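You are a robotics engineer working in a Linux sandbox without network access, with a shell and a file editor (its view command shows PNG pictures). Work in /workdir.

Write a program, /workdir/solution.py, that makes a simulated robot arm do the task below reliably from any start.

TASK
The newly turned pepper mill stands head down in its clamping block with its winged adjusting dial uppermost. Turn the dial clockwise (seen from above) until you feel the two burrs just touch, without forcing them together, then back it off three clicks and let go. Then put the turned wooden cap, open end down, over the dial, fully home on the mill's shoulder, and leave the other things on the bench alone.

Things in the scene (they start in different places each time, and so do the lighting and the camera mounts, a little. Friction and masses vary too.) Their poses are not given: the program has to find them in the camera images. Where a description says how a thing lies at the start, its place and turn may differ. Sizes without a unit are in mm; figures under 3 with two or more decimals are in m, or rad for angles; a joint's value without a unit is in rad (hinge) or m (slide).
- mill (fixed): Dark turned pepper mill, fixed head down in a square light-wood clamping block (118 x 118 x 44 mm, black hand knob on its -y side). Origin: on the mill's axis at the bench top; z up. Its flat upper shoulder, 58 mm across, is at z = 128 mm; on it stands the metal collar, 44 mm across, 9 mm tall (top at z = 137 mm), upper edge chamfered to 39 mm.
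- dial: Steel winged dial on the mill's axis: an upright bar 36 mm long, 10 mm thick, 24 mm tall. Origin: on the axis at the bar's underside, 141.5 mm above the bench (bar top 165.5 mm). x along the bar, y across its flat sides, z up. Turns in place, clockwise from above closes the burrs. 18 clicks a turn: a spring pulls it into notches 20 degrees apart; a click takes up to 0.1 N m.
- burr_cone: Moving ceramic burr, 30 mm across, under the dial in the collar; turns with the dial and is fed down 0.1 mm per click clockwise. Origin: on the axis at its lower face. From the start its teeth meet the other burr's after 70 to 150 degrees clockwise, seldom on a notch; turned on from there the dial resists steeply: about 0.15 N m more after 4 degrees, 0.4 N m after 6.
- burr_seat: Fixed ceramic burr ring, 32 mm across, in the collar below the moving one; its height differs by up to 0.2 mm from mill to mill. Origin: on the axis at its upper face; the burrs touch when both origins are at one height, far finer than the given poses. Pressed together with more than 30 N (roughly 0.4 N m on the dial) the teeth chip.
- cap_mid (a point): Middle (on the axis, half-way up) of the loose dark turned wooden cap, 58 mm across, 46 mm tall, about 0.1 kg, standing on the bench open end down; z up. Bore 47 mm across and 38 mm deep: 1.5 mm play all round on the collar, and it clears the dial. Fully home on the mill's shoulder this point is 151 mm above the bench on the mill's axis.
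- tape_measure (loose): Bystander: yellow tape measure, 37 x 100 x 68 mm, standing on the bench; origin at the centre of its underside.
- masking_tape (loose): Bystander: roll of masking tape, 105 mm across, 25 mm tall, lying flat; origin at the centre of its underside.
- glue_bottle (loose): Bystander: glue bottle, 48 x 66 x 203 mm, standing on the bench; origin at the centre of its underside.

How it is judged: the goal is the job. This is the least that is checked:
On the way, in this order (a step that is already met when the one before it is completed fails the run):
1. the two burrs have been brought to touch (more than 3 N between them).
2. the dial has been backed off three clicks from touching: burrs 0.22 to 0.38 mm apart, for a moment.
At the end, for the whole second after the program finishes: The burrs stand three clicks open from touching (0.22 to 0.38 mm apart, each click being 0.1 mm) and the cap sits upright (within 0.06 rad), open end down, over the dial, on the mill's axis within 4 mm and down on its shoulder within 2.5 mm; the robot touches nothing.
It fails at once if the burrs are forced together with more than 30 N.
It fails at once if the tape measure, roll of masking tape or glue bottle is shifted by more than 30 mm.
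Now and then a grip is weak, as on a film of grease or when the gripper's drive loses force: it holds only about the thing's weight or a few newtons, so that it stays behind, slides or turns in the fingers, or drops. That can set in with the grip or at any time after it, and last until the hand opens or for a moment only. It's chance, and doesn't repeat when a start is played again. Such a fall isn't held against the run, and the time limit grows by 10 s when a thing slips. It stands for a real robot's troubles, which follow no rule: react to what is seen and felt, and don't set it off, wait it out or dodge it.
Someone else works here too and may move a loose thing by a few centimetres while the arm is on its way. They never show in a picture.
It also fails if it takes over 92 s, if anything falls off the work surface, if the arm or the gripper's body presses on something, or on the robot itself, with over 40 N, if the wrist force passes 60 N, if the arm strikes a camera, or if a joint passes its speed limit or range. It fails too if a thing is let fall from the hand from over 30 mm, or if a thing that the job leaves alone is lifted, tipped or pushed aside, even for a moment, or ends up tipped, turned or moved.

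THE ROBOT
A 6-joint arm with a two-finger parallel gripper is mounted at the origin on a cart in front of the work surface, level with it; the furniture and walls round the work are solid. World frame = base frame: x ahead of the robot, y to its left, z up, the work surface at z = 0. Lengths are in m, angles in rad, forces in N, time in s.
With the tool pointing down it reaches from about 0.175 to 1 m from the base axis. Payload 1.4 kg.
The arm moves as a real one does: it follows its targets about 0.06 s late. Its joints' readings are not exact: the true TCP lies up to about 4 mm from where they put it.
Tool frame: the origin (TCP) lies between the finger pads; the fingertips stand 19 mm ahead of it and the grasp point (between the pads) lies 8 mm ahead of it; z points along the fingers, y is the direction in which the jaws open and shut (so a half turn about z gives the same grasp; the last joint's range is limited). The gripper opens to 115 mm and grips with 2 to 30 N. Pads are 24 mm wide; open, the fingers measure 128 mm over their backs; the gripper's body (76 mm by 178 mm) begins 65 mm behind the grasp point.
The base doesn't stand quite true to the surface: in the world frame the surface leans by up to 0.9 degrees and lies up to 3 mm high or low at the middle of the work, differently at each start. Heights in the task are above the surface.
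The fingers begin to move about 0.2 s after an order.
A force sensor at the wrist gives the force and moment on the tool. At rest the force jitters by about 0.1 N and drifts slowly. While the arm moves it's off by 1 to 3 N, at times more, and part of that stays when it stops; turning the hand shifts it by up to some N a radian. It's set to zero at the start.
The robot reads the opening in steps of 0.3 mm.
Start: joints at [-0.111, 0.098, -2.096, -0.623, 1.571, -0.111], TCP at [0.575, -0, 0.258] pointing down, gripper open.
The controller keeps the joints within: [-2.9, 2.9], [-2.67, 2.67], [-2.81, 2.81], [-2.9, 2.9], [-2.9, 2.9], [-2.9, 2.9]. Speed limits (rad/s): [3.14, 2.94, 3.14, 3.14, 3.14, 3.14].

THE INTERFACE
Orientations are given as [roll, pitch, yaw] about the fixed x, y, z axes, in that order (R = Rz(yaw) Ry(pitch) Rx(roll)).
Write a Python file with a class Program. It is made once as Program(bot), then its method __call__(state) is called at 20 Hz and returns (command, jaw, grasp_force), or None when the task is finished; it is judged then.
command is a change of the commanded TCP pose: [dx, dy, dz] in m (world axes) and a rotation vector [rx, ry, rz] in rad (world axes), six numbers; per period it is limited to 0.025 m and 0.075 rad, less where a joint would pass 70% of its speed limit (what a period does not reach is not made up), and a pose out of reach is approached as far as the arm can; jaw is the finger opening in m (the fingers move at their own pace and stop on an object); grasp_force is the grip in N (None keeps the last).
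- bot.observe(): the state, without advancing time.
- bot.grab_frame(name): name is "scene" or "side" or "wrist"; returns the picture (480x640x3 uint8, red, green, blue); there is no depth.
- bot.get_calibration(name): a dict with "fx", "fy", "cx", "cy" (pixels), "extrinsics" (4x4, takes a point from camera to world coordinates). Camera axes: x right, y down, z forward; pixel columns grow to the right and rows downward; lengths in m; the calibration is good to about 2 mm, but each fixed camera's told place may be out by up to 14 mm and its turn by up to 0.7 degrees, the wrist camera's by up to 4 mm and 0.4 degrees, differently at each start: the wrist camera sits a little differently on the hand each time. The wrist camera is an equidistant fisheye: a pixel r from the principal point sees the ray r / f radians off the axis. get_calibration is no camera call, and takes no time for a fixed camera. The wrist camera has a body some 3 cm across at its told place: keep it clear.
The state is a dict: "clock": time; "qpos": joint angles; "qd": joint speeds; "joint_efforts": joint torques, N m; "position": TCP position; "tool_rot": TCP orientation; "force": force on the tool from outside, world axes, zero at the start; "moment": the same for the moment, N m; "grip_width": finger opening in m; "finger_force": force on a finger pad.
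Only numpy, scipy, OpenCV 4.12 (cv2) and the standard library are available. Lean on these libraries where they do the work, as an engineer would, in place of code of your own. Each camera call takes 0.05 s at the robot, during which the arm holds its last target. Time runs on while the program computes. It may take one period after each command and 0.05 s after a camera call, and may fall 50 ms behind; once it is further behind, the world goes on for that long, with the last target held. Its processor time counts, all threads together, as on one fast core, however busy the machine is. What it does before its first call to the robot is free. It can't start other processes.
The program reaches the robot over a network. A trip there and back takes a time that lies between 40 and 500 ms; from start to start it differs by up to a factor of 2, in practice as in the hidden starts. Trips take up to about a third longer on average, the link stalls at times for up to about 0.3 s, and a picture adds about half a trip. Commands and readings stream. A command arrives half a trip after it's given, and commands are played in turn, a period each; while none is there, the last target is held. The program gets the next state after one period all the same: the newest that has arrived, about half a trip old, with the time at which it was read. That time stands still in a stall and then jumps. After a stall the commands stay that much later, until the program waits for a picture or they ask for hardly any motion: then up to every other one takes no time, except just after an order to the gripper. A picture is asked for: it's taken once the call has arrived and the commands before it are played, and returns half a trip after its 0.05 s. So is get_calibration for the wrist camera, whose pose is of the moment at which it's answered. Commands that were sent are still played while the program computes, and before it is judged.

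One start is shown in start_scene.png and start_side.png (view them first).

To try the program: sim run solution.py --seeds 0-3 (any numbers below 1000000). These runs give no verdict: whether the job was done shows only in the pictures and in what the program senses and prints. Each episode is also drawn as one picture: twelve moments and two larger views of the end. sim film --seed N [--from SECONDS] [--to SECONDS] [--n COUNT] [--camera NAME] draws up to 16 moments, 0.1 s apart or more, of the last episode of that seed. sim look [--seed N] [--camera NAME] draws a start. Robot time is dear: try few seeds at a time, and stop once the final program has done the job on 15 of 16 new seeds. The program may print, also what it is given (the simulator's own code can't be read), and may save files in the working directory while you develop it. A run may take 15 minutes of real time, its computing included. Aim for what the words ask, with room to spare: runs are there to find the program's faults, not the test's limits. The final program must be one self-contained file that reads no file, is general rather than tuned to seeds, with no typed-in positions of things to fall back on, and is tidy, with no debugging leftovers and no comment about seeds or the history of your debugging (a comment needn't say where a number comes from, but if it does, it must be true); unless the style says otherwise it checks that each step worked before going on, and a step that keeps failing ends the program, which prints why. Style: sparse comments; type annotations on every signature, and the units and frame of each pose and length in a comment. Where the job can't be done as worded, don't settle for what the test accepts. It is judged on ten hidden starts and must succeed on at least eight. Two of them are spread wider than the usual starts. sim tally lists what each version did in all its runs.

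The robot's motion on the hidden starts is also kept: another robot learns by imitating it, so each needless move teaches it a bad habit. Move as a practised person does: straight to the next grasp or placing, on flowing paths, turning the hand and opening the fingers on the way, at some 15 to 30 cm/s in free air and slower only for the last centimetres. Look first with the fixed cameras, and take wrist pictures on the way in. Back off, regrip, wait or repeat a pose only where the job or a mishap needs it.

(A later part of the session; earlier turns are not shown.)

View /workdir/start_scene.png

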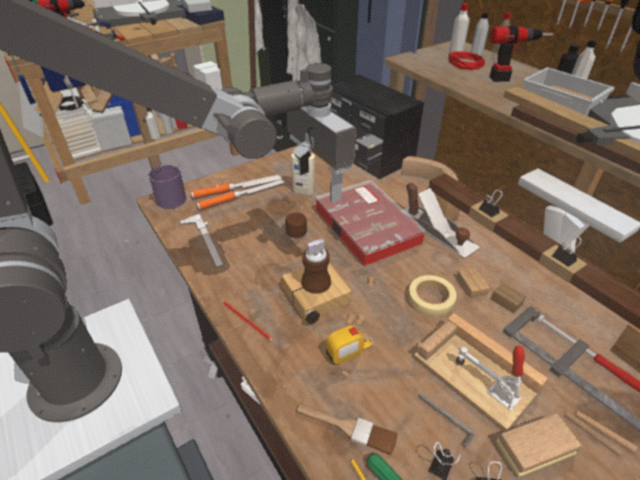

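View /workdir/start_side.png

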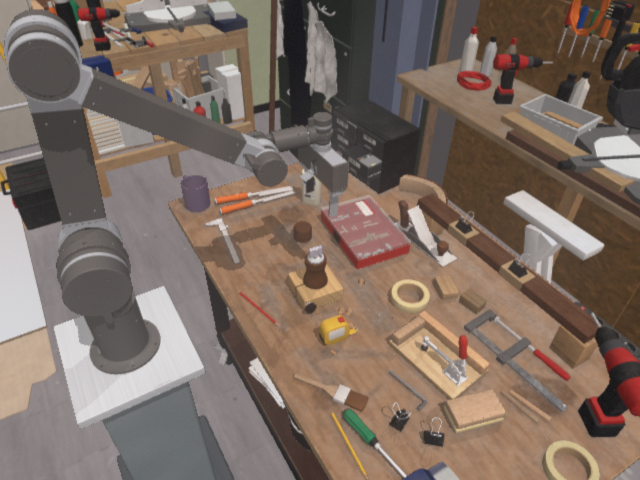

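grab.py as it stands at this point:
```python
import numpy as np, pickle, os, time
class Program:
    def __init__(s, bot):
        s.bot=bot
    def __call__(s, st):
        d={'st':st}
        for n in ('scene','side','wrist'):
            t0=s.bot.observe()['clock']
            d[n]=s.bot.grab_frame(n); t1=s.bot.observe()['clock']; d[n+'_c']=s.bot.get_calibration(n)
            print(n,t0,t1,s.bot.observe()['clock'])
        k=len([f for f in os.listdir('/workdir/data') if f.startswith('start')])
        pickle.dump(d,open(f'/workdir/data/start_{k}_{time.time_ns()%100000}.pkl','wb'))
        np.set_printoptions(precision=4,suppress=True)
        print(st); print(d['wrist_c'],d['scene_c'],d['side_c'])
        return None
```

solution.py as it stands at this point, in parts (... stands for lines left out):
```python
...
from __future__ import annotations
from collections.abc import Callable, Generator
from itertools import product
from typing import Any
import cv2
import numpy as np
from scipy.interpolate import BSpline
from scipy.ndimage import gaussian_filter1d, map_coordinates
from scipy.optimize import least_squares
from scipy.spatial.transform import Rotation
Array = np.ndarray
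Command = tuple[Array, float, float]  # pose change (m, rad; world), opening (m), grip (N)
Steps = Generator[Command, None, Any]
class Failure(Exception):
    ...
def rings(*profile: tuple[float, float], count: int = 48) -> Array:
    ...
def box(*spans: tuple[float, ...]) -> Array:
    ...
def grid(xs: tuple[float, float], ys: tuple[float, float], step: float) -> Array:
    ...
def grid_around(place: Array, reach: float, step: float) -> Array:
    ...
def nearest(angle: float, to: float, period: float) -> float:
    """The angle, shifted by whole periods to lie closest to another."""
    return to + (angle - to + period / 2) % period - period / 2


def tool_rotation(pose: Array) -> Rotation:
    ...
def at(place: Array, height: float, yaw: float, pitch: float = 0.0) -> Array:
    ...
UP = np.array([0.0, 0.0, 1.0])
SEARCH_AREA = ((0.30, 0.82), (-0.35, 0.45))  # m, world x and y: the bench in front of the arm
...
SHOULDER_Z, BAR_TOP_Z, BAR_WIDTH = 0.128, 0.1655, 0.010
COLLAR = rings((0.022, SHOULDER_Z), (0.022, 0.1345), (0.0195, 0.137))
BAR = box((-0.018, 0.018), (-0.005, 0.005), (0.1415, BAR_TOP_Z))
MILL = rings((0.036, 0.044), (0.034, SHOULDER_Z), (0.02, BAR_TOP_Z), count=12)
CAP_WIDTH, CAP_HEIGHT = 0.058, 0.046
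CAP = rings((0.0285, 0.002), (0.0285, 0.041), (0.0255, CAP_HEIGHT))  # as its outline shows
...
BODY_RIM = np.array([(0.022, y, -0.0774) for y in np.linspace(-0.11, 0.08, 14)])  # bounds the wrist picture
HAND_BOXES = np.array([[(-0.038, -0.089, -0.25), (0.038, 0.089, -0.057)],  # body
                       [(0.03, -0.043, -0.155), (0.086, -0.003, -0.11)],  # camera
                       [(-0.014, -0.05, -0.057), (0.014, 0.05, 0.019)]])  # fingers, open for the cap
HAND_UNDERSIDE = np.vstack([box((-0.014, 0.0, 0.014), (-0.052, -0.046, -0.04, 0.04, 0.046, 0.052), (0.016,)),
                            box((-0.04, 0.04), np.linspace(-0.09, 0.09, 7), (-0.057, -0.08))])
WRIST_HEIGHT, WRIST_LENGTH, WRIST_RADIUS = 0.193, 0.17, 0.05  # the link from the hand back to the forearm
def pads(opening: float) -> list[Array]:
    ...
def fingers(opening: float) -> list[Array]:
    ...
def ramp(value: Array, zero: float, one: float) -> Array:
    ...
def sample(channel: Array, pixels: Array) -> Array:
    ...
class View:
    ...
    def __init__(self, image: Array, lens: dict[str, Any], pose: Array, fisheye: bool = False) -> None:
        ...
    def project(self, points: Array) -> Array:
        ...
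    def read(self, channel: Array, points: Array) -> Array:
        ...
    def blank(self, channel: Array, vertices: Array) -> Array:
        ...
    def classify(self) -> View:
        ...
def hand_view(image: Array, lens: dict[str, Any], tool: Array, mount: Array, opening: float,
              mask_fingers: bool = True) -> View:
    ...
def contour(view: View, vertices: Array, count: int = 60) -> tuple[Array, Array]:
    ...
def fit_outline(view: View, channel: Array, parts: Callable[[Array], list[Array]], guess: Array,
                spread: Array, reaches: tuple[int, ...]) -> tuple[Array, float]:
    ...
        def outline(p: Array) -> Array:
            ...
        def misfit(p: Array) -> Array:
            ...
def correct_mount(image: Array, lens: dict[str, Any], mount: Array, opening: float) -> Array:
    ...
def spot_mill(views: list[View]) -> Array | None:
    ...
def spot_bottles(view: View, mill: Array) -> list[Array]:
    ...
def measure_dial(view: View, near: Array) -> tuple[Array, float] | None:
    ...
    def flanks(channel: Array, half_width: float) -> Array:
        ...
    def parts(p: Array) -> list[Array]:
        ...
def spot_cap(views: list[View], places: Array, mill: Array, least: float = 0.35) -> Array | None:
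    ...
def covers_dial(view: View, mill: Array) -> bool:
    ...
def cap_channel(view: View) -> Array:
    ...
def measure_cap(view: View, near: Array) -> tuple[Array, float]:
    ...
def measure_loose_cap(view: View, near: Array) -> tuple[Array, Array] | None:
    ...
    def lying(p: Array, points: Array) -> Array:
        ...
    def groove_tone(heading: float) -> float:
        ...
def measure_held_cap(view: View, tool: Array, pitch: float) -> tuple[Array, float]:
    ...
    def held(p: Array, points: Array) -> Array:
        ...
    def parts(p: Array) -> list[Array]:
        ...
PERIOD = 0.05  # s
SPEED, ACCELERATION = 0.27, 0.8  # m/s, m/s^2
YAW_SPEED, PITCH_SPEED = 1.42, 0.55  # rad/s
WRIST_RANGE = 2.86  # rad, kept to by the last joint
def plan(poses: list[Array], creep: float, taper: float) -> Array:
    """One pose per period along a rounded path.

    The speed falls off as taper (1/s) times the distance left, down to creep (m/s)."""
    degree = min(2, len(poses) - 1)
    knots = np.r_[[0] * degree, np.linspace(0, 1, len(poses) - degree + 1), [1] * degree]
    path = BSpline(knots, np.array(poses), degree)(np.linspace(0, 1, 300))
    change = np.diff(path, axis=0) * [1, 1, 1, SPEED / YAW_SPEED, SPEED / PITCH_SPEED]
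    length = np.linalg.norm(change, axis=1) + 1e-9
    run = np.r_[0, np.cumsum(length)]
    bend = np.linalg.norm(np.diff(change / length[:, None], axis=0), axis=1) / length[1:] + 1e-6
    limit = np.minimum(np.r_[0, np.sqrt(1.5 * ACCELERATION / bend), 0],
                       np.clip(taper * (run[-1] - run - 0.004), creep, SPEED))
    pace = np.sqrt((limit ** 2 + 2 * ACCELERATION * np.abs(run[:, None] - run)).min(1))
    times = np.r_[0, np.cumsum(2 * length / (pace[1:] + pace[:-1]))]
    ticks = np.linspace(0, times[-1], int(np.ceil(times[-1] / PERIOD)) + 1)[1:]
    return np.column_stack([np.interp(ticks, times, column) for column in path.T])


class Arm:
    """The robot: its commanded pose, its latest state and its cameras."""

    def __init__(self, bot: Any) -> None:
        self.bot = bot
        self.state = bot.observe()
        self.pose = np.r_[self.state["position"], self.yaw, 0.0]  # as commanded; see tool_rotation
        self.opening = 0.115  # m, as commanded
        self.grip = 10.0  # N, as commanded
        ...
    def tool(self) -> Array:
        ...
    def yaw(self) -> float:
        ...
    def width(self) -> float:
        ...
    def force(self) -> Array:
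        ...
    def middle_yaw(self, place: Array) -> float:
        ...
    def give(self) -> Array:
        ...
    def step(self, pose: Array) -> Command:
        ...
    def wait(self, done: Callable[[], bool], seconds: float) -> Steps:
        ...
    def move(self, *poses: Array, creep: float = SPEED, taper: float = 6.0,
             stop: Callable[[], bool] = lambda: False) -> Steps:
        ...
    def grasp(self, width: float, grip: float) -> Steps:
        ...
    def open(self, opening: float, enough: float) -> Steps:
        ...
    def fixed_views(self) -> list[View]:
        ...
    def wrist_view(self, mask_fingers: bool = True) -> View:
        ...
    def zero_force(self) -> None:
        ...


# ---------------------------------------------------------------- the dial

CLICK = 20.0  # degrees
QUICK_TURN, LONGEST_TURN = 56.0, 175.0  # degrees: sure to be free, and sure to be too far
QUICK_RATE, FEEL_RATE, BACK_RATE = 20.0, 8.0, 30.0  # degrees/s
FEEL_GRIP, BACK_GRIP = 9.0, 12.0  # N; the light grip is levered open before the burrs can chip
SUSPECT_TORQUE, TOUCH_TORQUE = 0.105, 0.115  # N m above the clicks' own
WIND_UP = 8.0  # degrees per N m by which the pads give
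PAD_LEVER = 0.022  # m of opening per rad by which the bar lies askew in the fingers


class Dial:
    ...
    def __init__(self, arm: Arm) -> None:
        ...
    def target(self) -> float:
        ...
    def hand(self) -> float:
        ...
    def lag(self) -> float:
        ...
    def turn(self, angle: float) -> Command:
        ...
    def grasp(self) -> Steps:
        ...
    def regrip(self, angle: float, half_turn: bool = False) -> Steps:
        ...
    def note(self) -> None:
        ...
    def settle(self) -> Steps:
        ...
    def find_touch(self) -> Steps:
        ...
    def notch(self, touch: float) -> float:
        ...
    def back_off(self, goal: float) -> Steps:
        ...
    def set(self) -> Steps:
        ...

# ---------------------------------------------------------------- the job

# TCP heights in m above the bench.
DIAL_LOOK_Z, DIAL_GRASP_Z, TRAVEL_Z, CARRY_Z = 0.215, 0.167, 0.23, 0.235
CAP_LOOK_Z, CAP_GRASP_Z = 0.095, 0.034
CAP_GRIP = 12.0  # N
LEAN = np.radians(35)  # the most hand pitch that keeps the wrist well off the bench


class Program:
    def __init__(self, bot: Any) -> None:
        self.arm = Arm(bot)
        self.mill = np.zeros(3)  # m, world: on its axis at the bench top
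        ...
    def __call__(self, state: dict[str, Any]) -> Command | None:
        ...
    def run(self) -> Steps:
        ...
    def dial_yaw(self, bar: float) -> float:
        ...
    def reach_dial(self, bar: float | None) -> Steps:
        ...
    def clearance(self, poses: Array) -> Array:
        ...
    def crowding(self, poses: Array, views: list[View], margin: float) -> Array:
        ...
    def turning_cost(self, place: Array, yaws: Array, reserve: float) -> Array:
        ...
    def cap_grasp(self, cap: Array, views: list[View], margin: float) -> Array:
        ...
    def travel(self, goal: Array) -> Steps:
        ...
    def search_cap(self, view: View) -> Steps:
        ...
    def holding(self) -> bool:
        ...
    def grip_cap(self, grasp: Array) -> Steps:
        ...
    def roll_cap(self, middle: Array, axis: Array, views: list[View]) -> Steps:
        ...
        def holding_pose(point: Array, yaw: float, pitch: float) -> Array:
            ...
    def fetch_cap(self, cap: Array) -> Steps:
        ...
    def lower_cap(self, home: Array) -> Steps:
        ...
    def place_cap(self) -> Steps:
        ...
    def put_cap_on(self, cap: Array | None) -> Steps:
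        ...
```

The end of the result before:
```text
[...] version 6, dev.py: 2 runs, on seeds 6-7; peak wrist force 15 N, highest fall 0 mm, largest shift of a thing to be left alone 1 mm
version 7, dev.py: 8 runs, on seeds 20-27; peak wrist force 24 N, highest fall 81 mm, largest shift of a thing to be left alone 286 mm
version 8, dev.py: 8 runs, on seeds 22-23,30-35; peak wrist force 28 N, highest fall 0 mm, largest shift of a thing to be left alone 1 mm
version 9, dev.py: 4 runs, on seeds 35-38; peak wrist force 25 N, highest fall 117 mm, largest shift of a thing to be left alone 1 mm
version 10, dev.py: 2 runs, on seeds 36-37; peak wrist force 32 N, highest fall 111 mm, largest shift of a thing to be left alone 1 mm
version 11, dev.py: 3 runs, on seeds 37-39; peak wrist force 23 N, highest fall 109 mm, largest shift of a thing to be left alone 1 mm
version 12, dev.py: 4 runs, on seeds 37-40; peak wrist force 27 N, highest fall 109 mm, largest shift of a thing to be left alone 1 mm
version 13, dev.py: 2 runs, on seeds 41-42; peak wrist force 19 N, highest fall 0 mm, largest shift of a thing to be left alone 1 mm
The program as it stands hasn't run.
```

```bash
cd /workdir && python3 - <<'E'
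s=open('solution.py').read()
s=s.replace("# N; the light grip is levered open before the burrs can chip","# N; the light grip gives way at about 0.25 N m, sparing the burrs")
s=s.replace("# the most hand pitch that keeps the wrist well off the bench","# rad: the most hand pitch that keeps the wrist well off the bench")
s=s.replace('''    """The robot: its commanded pose, its latest state and its cameras."""''','''    """The robot: its commanded pose, its latest state and its cameras.

    Here and below, a TCP pose is [x, y, z (m), yaw, pitch (rad)] in the world frame."""''')
s=s.replace('''    """One pose per period along a rounded path.''','''    """One pose per period along a rounded path through poses (m, rad; world).''')
s=s.replace('''    """The angle, shifted by whole periods''','''    """The angle, shifted by whole periods''')
open('solution.py','w').write(s)
E
python3 -m pyflakes solution.py; grep -n -B3 -A3 "286" all.txt | cut -c1-260 | head -40; sim run solution.py --seeds 100-103
```

```text
121-  printed:
122-    start [ 0.5093 -0.0315  0.    ] [0.588 0.289 0.   ] [0.716 0.282 0.   ]
123-    first (array([ 0.5279, -0.0234, -0.0016]), 0.17115411021767182)
124:    closer (array([ 0.5275, -0.0234, -0.0008]), 0.17246406102864423)
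125-    stop at 107.6 lag 3.6 extra 0.121 torque 0.293
126-    burrs touch at 98.3 degrees; backing off 57.6 to the notch at 40.8
127-    yaw -30.868537185372027 161.131462814628 0.0 0.010468812
--
219-  printed:
220-    start [ 0.5401 -0.0718  0.    ] [0.48  0.316 0.   ] [0.732 0.314 0.   ]
221-    first (array([ 0.5472, -0.0673,  0.0015]), 0.3590690206644906)
222:    closer (array([ 0.547 , -0.0679,  0.0018]), 0.3837891373286623)
223-    stop at 117.2 lag 0.0 extra 0.178 torque 0.199
224-    burrs touch at 111.5 degrees; backing off 52.0 to the notch at 59.5
225-    yaw -37.51050220810088 -53.51050220810089 0.0 0.008807845
--
260-    yaw -137.87050643757155 -129.87050643757152 -0.022894114781581862 0.06381515
261-    held [0.9606 9.1752 1.7538] 0.85 (0, 0.011000000000000003, 0)
262-    lowered [0.0859 0.6315 0.9557] [-10.9426   5.1164  10.0941] 15
263:    home? [-1.0243  2.2936 -1.3286] 0.75 True
264-    done: dial set and cap home
265-    /workdir/data/run_218151584.pkl
266-2 run
--
290-    burrs touch at 87.9 degrees; backing off 69.4 to the notch at 18.5
291-    yaw -41.13148859609719 -41.13148859609719 0.09311464093818936 7.0684786e-05
292-    cap [0.5545 0.1369 0.0008] 0.9166666666666666
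293:    yaw -41.13148859609719 -41.13148859609719 0.07728620284754956 0.024256624
294-    held [-0.3098 12.5354  1.3753] 0.7166666666666667 (0, 0.011000000000000003, 0)
295-    lowered [0.5034 0.465  1.1759] [-4.6647  3.3023  3.6616] 0
296-    home? [-2.1778  1.2701 -1.6643] 0.7333333333333333 True
seed 100: ran (25.95 s, 0.12 s of it while the program computed)
  peaks (forces smoothed over 0.04 s; joint_speed as a share of its limit): {'wrist_N': 27.93, 'joint_speed': 0.44}
  printed:
    burrs touch at 102.1 degrees; backing off 65.4 to the notch at 36.8
    done: dial set and cap home
seed 101: ran (25.43 s, 0.14 s of it while the program computed)
  peaks (forces smoothed over 0.04 s; joint_speed as a share of its limit): {'wrist_N': 17.34, 'joint_speed': 0.22}
  printed:
    burrs touch at 105.1 degrees; backing off 64.9 to the notch at 40.2
    done: dial set and cap home
seed 102: ran (24.18 s, 0.15 s of it while the program computed)
  peaks (forces smoothed over 0.04 s; joint_speed as a share of its limit): {'wrist_N': 25.33, 'joint_speed': 0.46}; upsets: ['cap was moved 26 mm at 4.1 s']
  printed:
    burrs touch at 75.6 degrees; backing off 57.4 to the notch at 18.2
    done: dial set and cap home
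seed 103: stopped at 4.85 s: the force at the wrist passed 60 N (4.85 s, 0.14 s of it while the program computed)
  peaks (forces smoothed over 0.04 s; joint_speed as a share of its limit): {'wrist_N': 60.29, 'joint_speed': 0.46}; upsets: ['cap was moved 18 mm at 4.1 s']
  printed:
    giving up: the fingers struck the mill
seed 100 drawn, picture: /workdir/pics/film_63_100.png
seed 101 drawn, picture: /workdir/pics/film_63_101.png
seed 102 drawn, picture: /workdir/pics/film_63_102.png
seed 103 drawn, picture: /workdir/pics/film_63_103.png
4 run
```

View /workdir/pics/film_63_103.png

```bash
cd /workdir && cat log.py lib.py; grep -n DBG solution_dbg.py; grep -n -A8 "seed 22" all.txt | cut -c1-300
```

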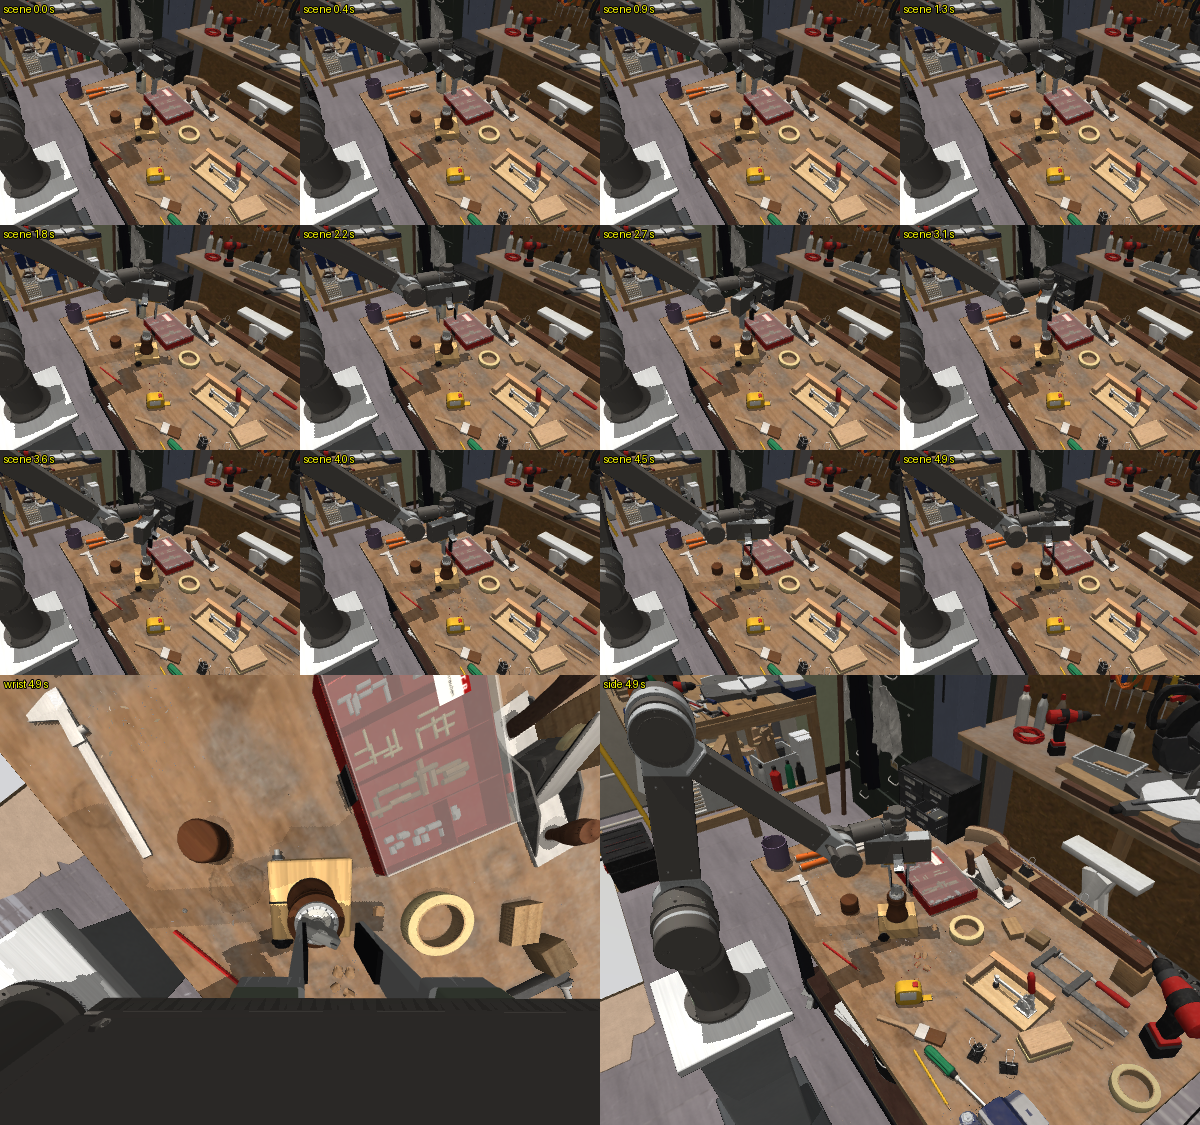

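```text

import pickle, time, os
class _Bot:
    def __init__(s,b,L): s.b=b;s.L=L
    def observe(s): return s.b.observe()
    def get_calibration(s,n):
        c=s.b.get_calibration(n); s.L['cal'][n]=c; return c
    def grab_frame(s,n):
        im=s.b.grab_frame(n); s.L['ims'].append((n,im,s.b.observe())); return im
_P=Program
class Program(_P):
    def __init__(s,bot):
        s.L={'cal':{},'ims':[],'st':[]}
        super().__init__(_Bot(bot,s.L))
        s.fn='/workdir/data/run_%d.pkl'%(time.time_ns()//1000000%10**9)
    def save(s):
        s.L['mount']=s.arm.mount
        pickle.dump(s.L,open(s.fn,'wb')); print(s.fn)
    def __call__(s,st):
        try: c=super().__call__(st)
        except Exception: s.save(); raise
        s.L['st'].append((st,s.arm.pose.copy(),s.arm.opening,s.arm.grip))
        if c is None: s.save()
        return c
from pl import *
import os,glob
exec(open('solution.py').read())
np.set_printoptions(precision=2,suppress=True,linewidth=170)
def tool(st):
    T=np.eye(4);T[:3,:3]=Rotation.from_euler('xyz',st['tool_rot']).as_matrix();T[:3,3]=st['position'];return T
def dots(im,px,s,c=(0,255,0)):
    for x in px: cv2.circle(im,tuple(((x+.5)*s-.5).round().astype(int)),1,c,-1)
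def mont(ims,c,f):
    while len(ims)%c: ims.append(ims[0]*0)
    cv2.imwrite(f,np.vstack([np.hstack(ims[i:i+c]) for i in range(0,len(ims),c)])[...,::-1])
def wv(L,i,m=True):
    n,im,st=L['ims'][i]; return hand_view(im,L['cal']['wrist'],tool(st),L['mount'],st['grip_width'],m)
402:    print("held", best * [1e3, 1e3, 57.3], expected * [1e3, 1e3, 57.3], best_quality, slip)  #DBG
639:                print(f"stop at {self.hand:.1f} lag {self.lag:.1f} extra {extra:.3f} torque {torque:.3f}")  #DBG
717:            print("start", self.mill, cap, self.bottles)  #DBG
734:        print("first", self.mill, bar)  #DBG
744:        print("closer", closer)  #DBG
800:        print("grasp", np.degrees(self.arm.pose[3]), np.degrees(poses[cost.argmin(), 3:]), self.clearance(poses)[cost.argmin()], cost.min())  #DBG
871:        print("roll", grasp, down, cost.min())  #DBG
921:                print("lowered", (arm.state["position"] - home[:3]) * 1e3, arm.force, _)  #DBG
966:            print("home?", (cap - seat) * 1e3, quality, covers_dial(view, self.mill))  #DBG
119:seed 22: ran (38.14 s, 0.24 s of it while the program computed)
120-  peaks (forces smoothed over 0.04 s; joint_speed as a share of its limit): {'wrist_N': 11.8, 'joint_speed': 0.51}
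121-  printed:
122-    start [ 0.5093 -0.0315  0.    ] [0.588 0.289 0.   ] [0.716 0.282 0.   ]
123-    first (array([ 0.5279, -0.0234, -0.0016]), 0.17115411021767182)
124-    closer (array([ 0.5275, -0.0234, -0.0008]), 0.17246406102864423)
125-    stop at 107.6 lag 3.6 extra 0.121 torque 0.293
126-    burrs touch at 98.3 degrees; backing off 57.6 to the notch at 40.8
127-    yaw -30.868537185372027 161.131462814628 0.0 0.010468812
--
234:seed 22: ran (26.28 s, 0.17 s of it while the program computed)
235-  peaks (forces smoothed over 0.04 s; joint_speed as a share of its limit): {'wrist_N': 27.11, 'joint_speed': 0.21}
236-  printed:
237-    start [ 0.5093 -0.0315  0.    ] [0.588 0.289 0.   ] [array([0.708, 0.274, 0.   ])]
238-    first (array([ 0.5279, -0.0234, -0.0016]), 0.17115411021767182)
239-    closer (array([ 0.5287, -0.0233,  0.0004]), 0.1419612345907196)
240-    stop at 105.1 lag 2.7 extra 0.127 torque 0.298
241-    burrs touch at 96.7 degrees; backing off 57.7 to the notch at 39.0
242-    yaw -30.866220403485176 25.133779596514827 0.026267227199853756 0.02706676
```

```bash
cd /workdir && sed -n 128,134p all.txt | cut -c1-250; (cat solution_dbg.py; echo "np.set_printoptions(precision=4,suppress=True)"; cat log.py | sed 's/if c is None: s.save()/if c is None or len(s.L["st"])==40: s.save()/') > dev.py; sim run dev.py --seeds 103; cat pl.py
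```

```text
    cap [ 0.5974  0.2877 -0.0015] 0.9
    yaw 161.131462814628 177.131462814628 0.004234593606960192 0.013093609
    held [ 2.1382 10.7721  1.4019] 0.8333333333333334 (0, 0.011000000000000003, 0)
    lowered [-10.7989  98.2502  -4.5359] [-0.2966 -0.1649  0.1564]
    home? [-3.6981  7.568  -0.1686] 0.1935483870967742 0.5833333
    the cap is not home; looking for it
    yaw 177.131462814628 97.131462814628 0.015060993431742012 0.0075523085
seed 103: stopped at 4.85 s: the force at the wrist passed 60 N (4.85 s, 0.13 s of it while the program computed)
  peaks (forces smoothed over 0.04 s; joint_speed as a share of its limit): {'wrist_N': 60.29, 'joint_speed': 0.46}; upsets: ['cap was moved 18 mm at 4.1 s']
  printed:
    start [ 0.5538 -0.039  -0.0022] [0.453 0.118 0.   ] [array([0.732, 0.274, 0.   ])]
    first [ 0.5538 -0.039  -0.0022] -0.8406119205171212
    /workdir/data/run_219068408.pkl
    closer (array([ 0.5545, -0.0391, -0.0024]), 1.0526764295227757)
    giving up: the fingers struck the mill
    /workdir/data/run_219068408.pkl
seed 103 drawn, picture: /workdir/pics/film_64_103.png
1 run
import pickle,sys,numpy as np,cv2
from scipy.spatial.transform import Rotation as Ro
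def load(f):
    L=pickle.load(open(f,'rb'));S=L['st']
    g=lambda k:np.array([s[0][k] for s in S])
    o={k:g(k) for k in S[0][0]}
    o['cmd']=np.array([s[1] for s in S]);o['open']=np.array([s[2] for s in S]);o['grip']=np.array([s[3] for s in S])
    t=o['qpos'][:,0]-o['qpos'][:,5];o['yaw']=t+(o['tool_rot'][:,2]-t+np.pi)%(2*np.pi)-np.pi
    c,s=np.cos(o['yaw']),np.sin(o['yaw']);F=o['force']
    o['fh']=np.c_[c*F[:,0]+s*F[:,1],-s*F[:,0]+c*F[:,1],F[:,2]]
    return L,o
def panel(x,ys,name,w=1500,h=230,yl=None):
    im=np.full((h,w,3),255,np.uint8);ys=np.atleast_2d(np.array(ys,float))
    lo,hi=yl or (ys.min(),ys.max()+1e-9);x0,x1=x.min(),x.max()
    X=lambda v:(50+(v-x0)/(x1-x0)*(w-60));Y=lambda v:(h-20-(v-lo)/(hi-lo)*(h-35))
    def tk(a,b,n):
        s=10**np.floor(np.log10((b-a)/n));s*=[k for k in(1,2,5,10) if k*s>=(b-a)/n][0];return np.arange(np.ceil(a/s)*s,b,s)
    for v in tk(lo,hi,7): cv2.line(im,(50,int(Y(v))),(w,int(Y(v))),(220,)*3);cv2.putText(im,'%.3g'%round(v,6),(0,int(Y(v))),0,.4,(0,0,0))
    for v in tk(x0,x1,25): cv2.line(im,(int(X(v)),0),(int(X(v)),h-20),(220,)*3);cv2.putText(im,'%.4g'%v,(int(X(v))-8,h-5),0,.4,(0,0,0))
    for y,c in zip(ys,[(0,0,220),(0,150,0),(220,0,0),(0,0,0)]): cv2.polylines(im,[(np.c_[X(x),Y(y)]*8).astype(np.int32)],False,c,1,cv2.LINE_AA,3)
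    cv2.putText(im,name,(60,14),0,.5,(0,0,0));return im
def full(f,w=1000):
    L,o=load(f);t=o['clock'];d=np.degrees
    k=(o['open']==0)&(o['grip_width']<.025)
    return np.vstack([panel(t,o['fh'].T,'F hand xyz '+f,w),panel(t,[o['moment'][:,2]],'Mz',w),panel(t,[d(o['yaw']),d(o['cmd'][:,3])],'yaw',w),panel(t,[np.minimum(o['grip_width']*1e3,70),o['finger_force']],'width, finger F',w),panel(t,np.clip((o['position']-o['cmd'][:,:3]).T*1e3,-2,2),'pos-cmd',w),panel(-d(o['yaw'][k]),[o['moment'][k,2],o['joint_efforts'][k,5]],'Mz, eff vs cw',w,500),panel(-d(o['yaw'][k]),[np.minimum(o['grip_width'][k]*1e3,14)],'w vs cw',w)])
if __name__=='__main__': cv2.imwrite('m1.png',np.hstack([full(f) for f in sys.argv[1:]]))
```

```bash
cd /workdir && cat > t1.py <<'E'
from lib import *
L,o=load('data/run_219068408.pkl')
ims=[]
near=np.array([0.5538,-0.039,-0.0022])
for i,(n,im,st) in enumerate(L['ims']):
    if n!='wrist':continue
    v=wv(L,i); r=measure_dial(v,near); print(i,r,st['tool_rot'],st['grip_width'])
    c=v.project(near+UP*.15).round().astype(int); s=7;R=45
    crop=cv2.resize(im[c[1]-R:c[1]+R,c[0]-R:c[0]+R],None,fx=s,fy=s,interpolation=cv2.INTER_CUBIC)
    ims.append(crop.copy())
    pts=Rotation.from_rotvec(r[1]*UP).apply(BAR)+r[0]
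    for p in v.project(pts)-c+R: cv2.circle(crop,tuple(((p+.5)*s).astype(int)),3,(0,255,0),-1)
    ims.append(crop)
mont(ims,2,'m1.png')
E
python3 t1.py; ls pics | head -100; ls data | wc -l
```

View /workdir/m1.png

```text
2 (array([ 0.55, -0.04, -0.  ]), -0.8406768212894091) [-3.14  0.   -0.  ] 0.11520399999999999
3 (array([ 0.55, -0.04, -0.  ]), 1.0526086129716257) [3.14 0.   2.3 ] 0.07495199999999999
film_18_2.png
film_18_3.png
film_20_5.png
film_22_2.png
film_22_3.png
film_26_4.png
film_26_5.png
film_26_6.png
film_26_7.png
film_28_6.png
film_28_7.png
film_36_20.png
film_36_21.png
film_36_22.png
film_36_23.png
film_36_24.png
film_36_25.png
film_36_26.png
film_36_27.png
film_38_22.png
film_38_23.png
film_44_30.png
film_44_31.png
film_44_32.png
film_44_33.png
film_44_34.png
film_44_35.png
film_48_35.png
film_48_36.png
film_48_37.png
film_48_38.png
film_50_36.png
film_50_37.png
film_53_37.png
film_53_38.png
film_53_39.png
film_57_37.png
film_57_38.png
film_57_39.png
film_57_40.png
film_59_41.png
film_59_42.png
film_63_100.png
film_63_101.png
film_63_102.png
film_63_103.png
film_64_103.png
look_1.png
look_2.png
look_3.png
part_0_23.png
part_1_37.png
59
```

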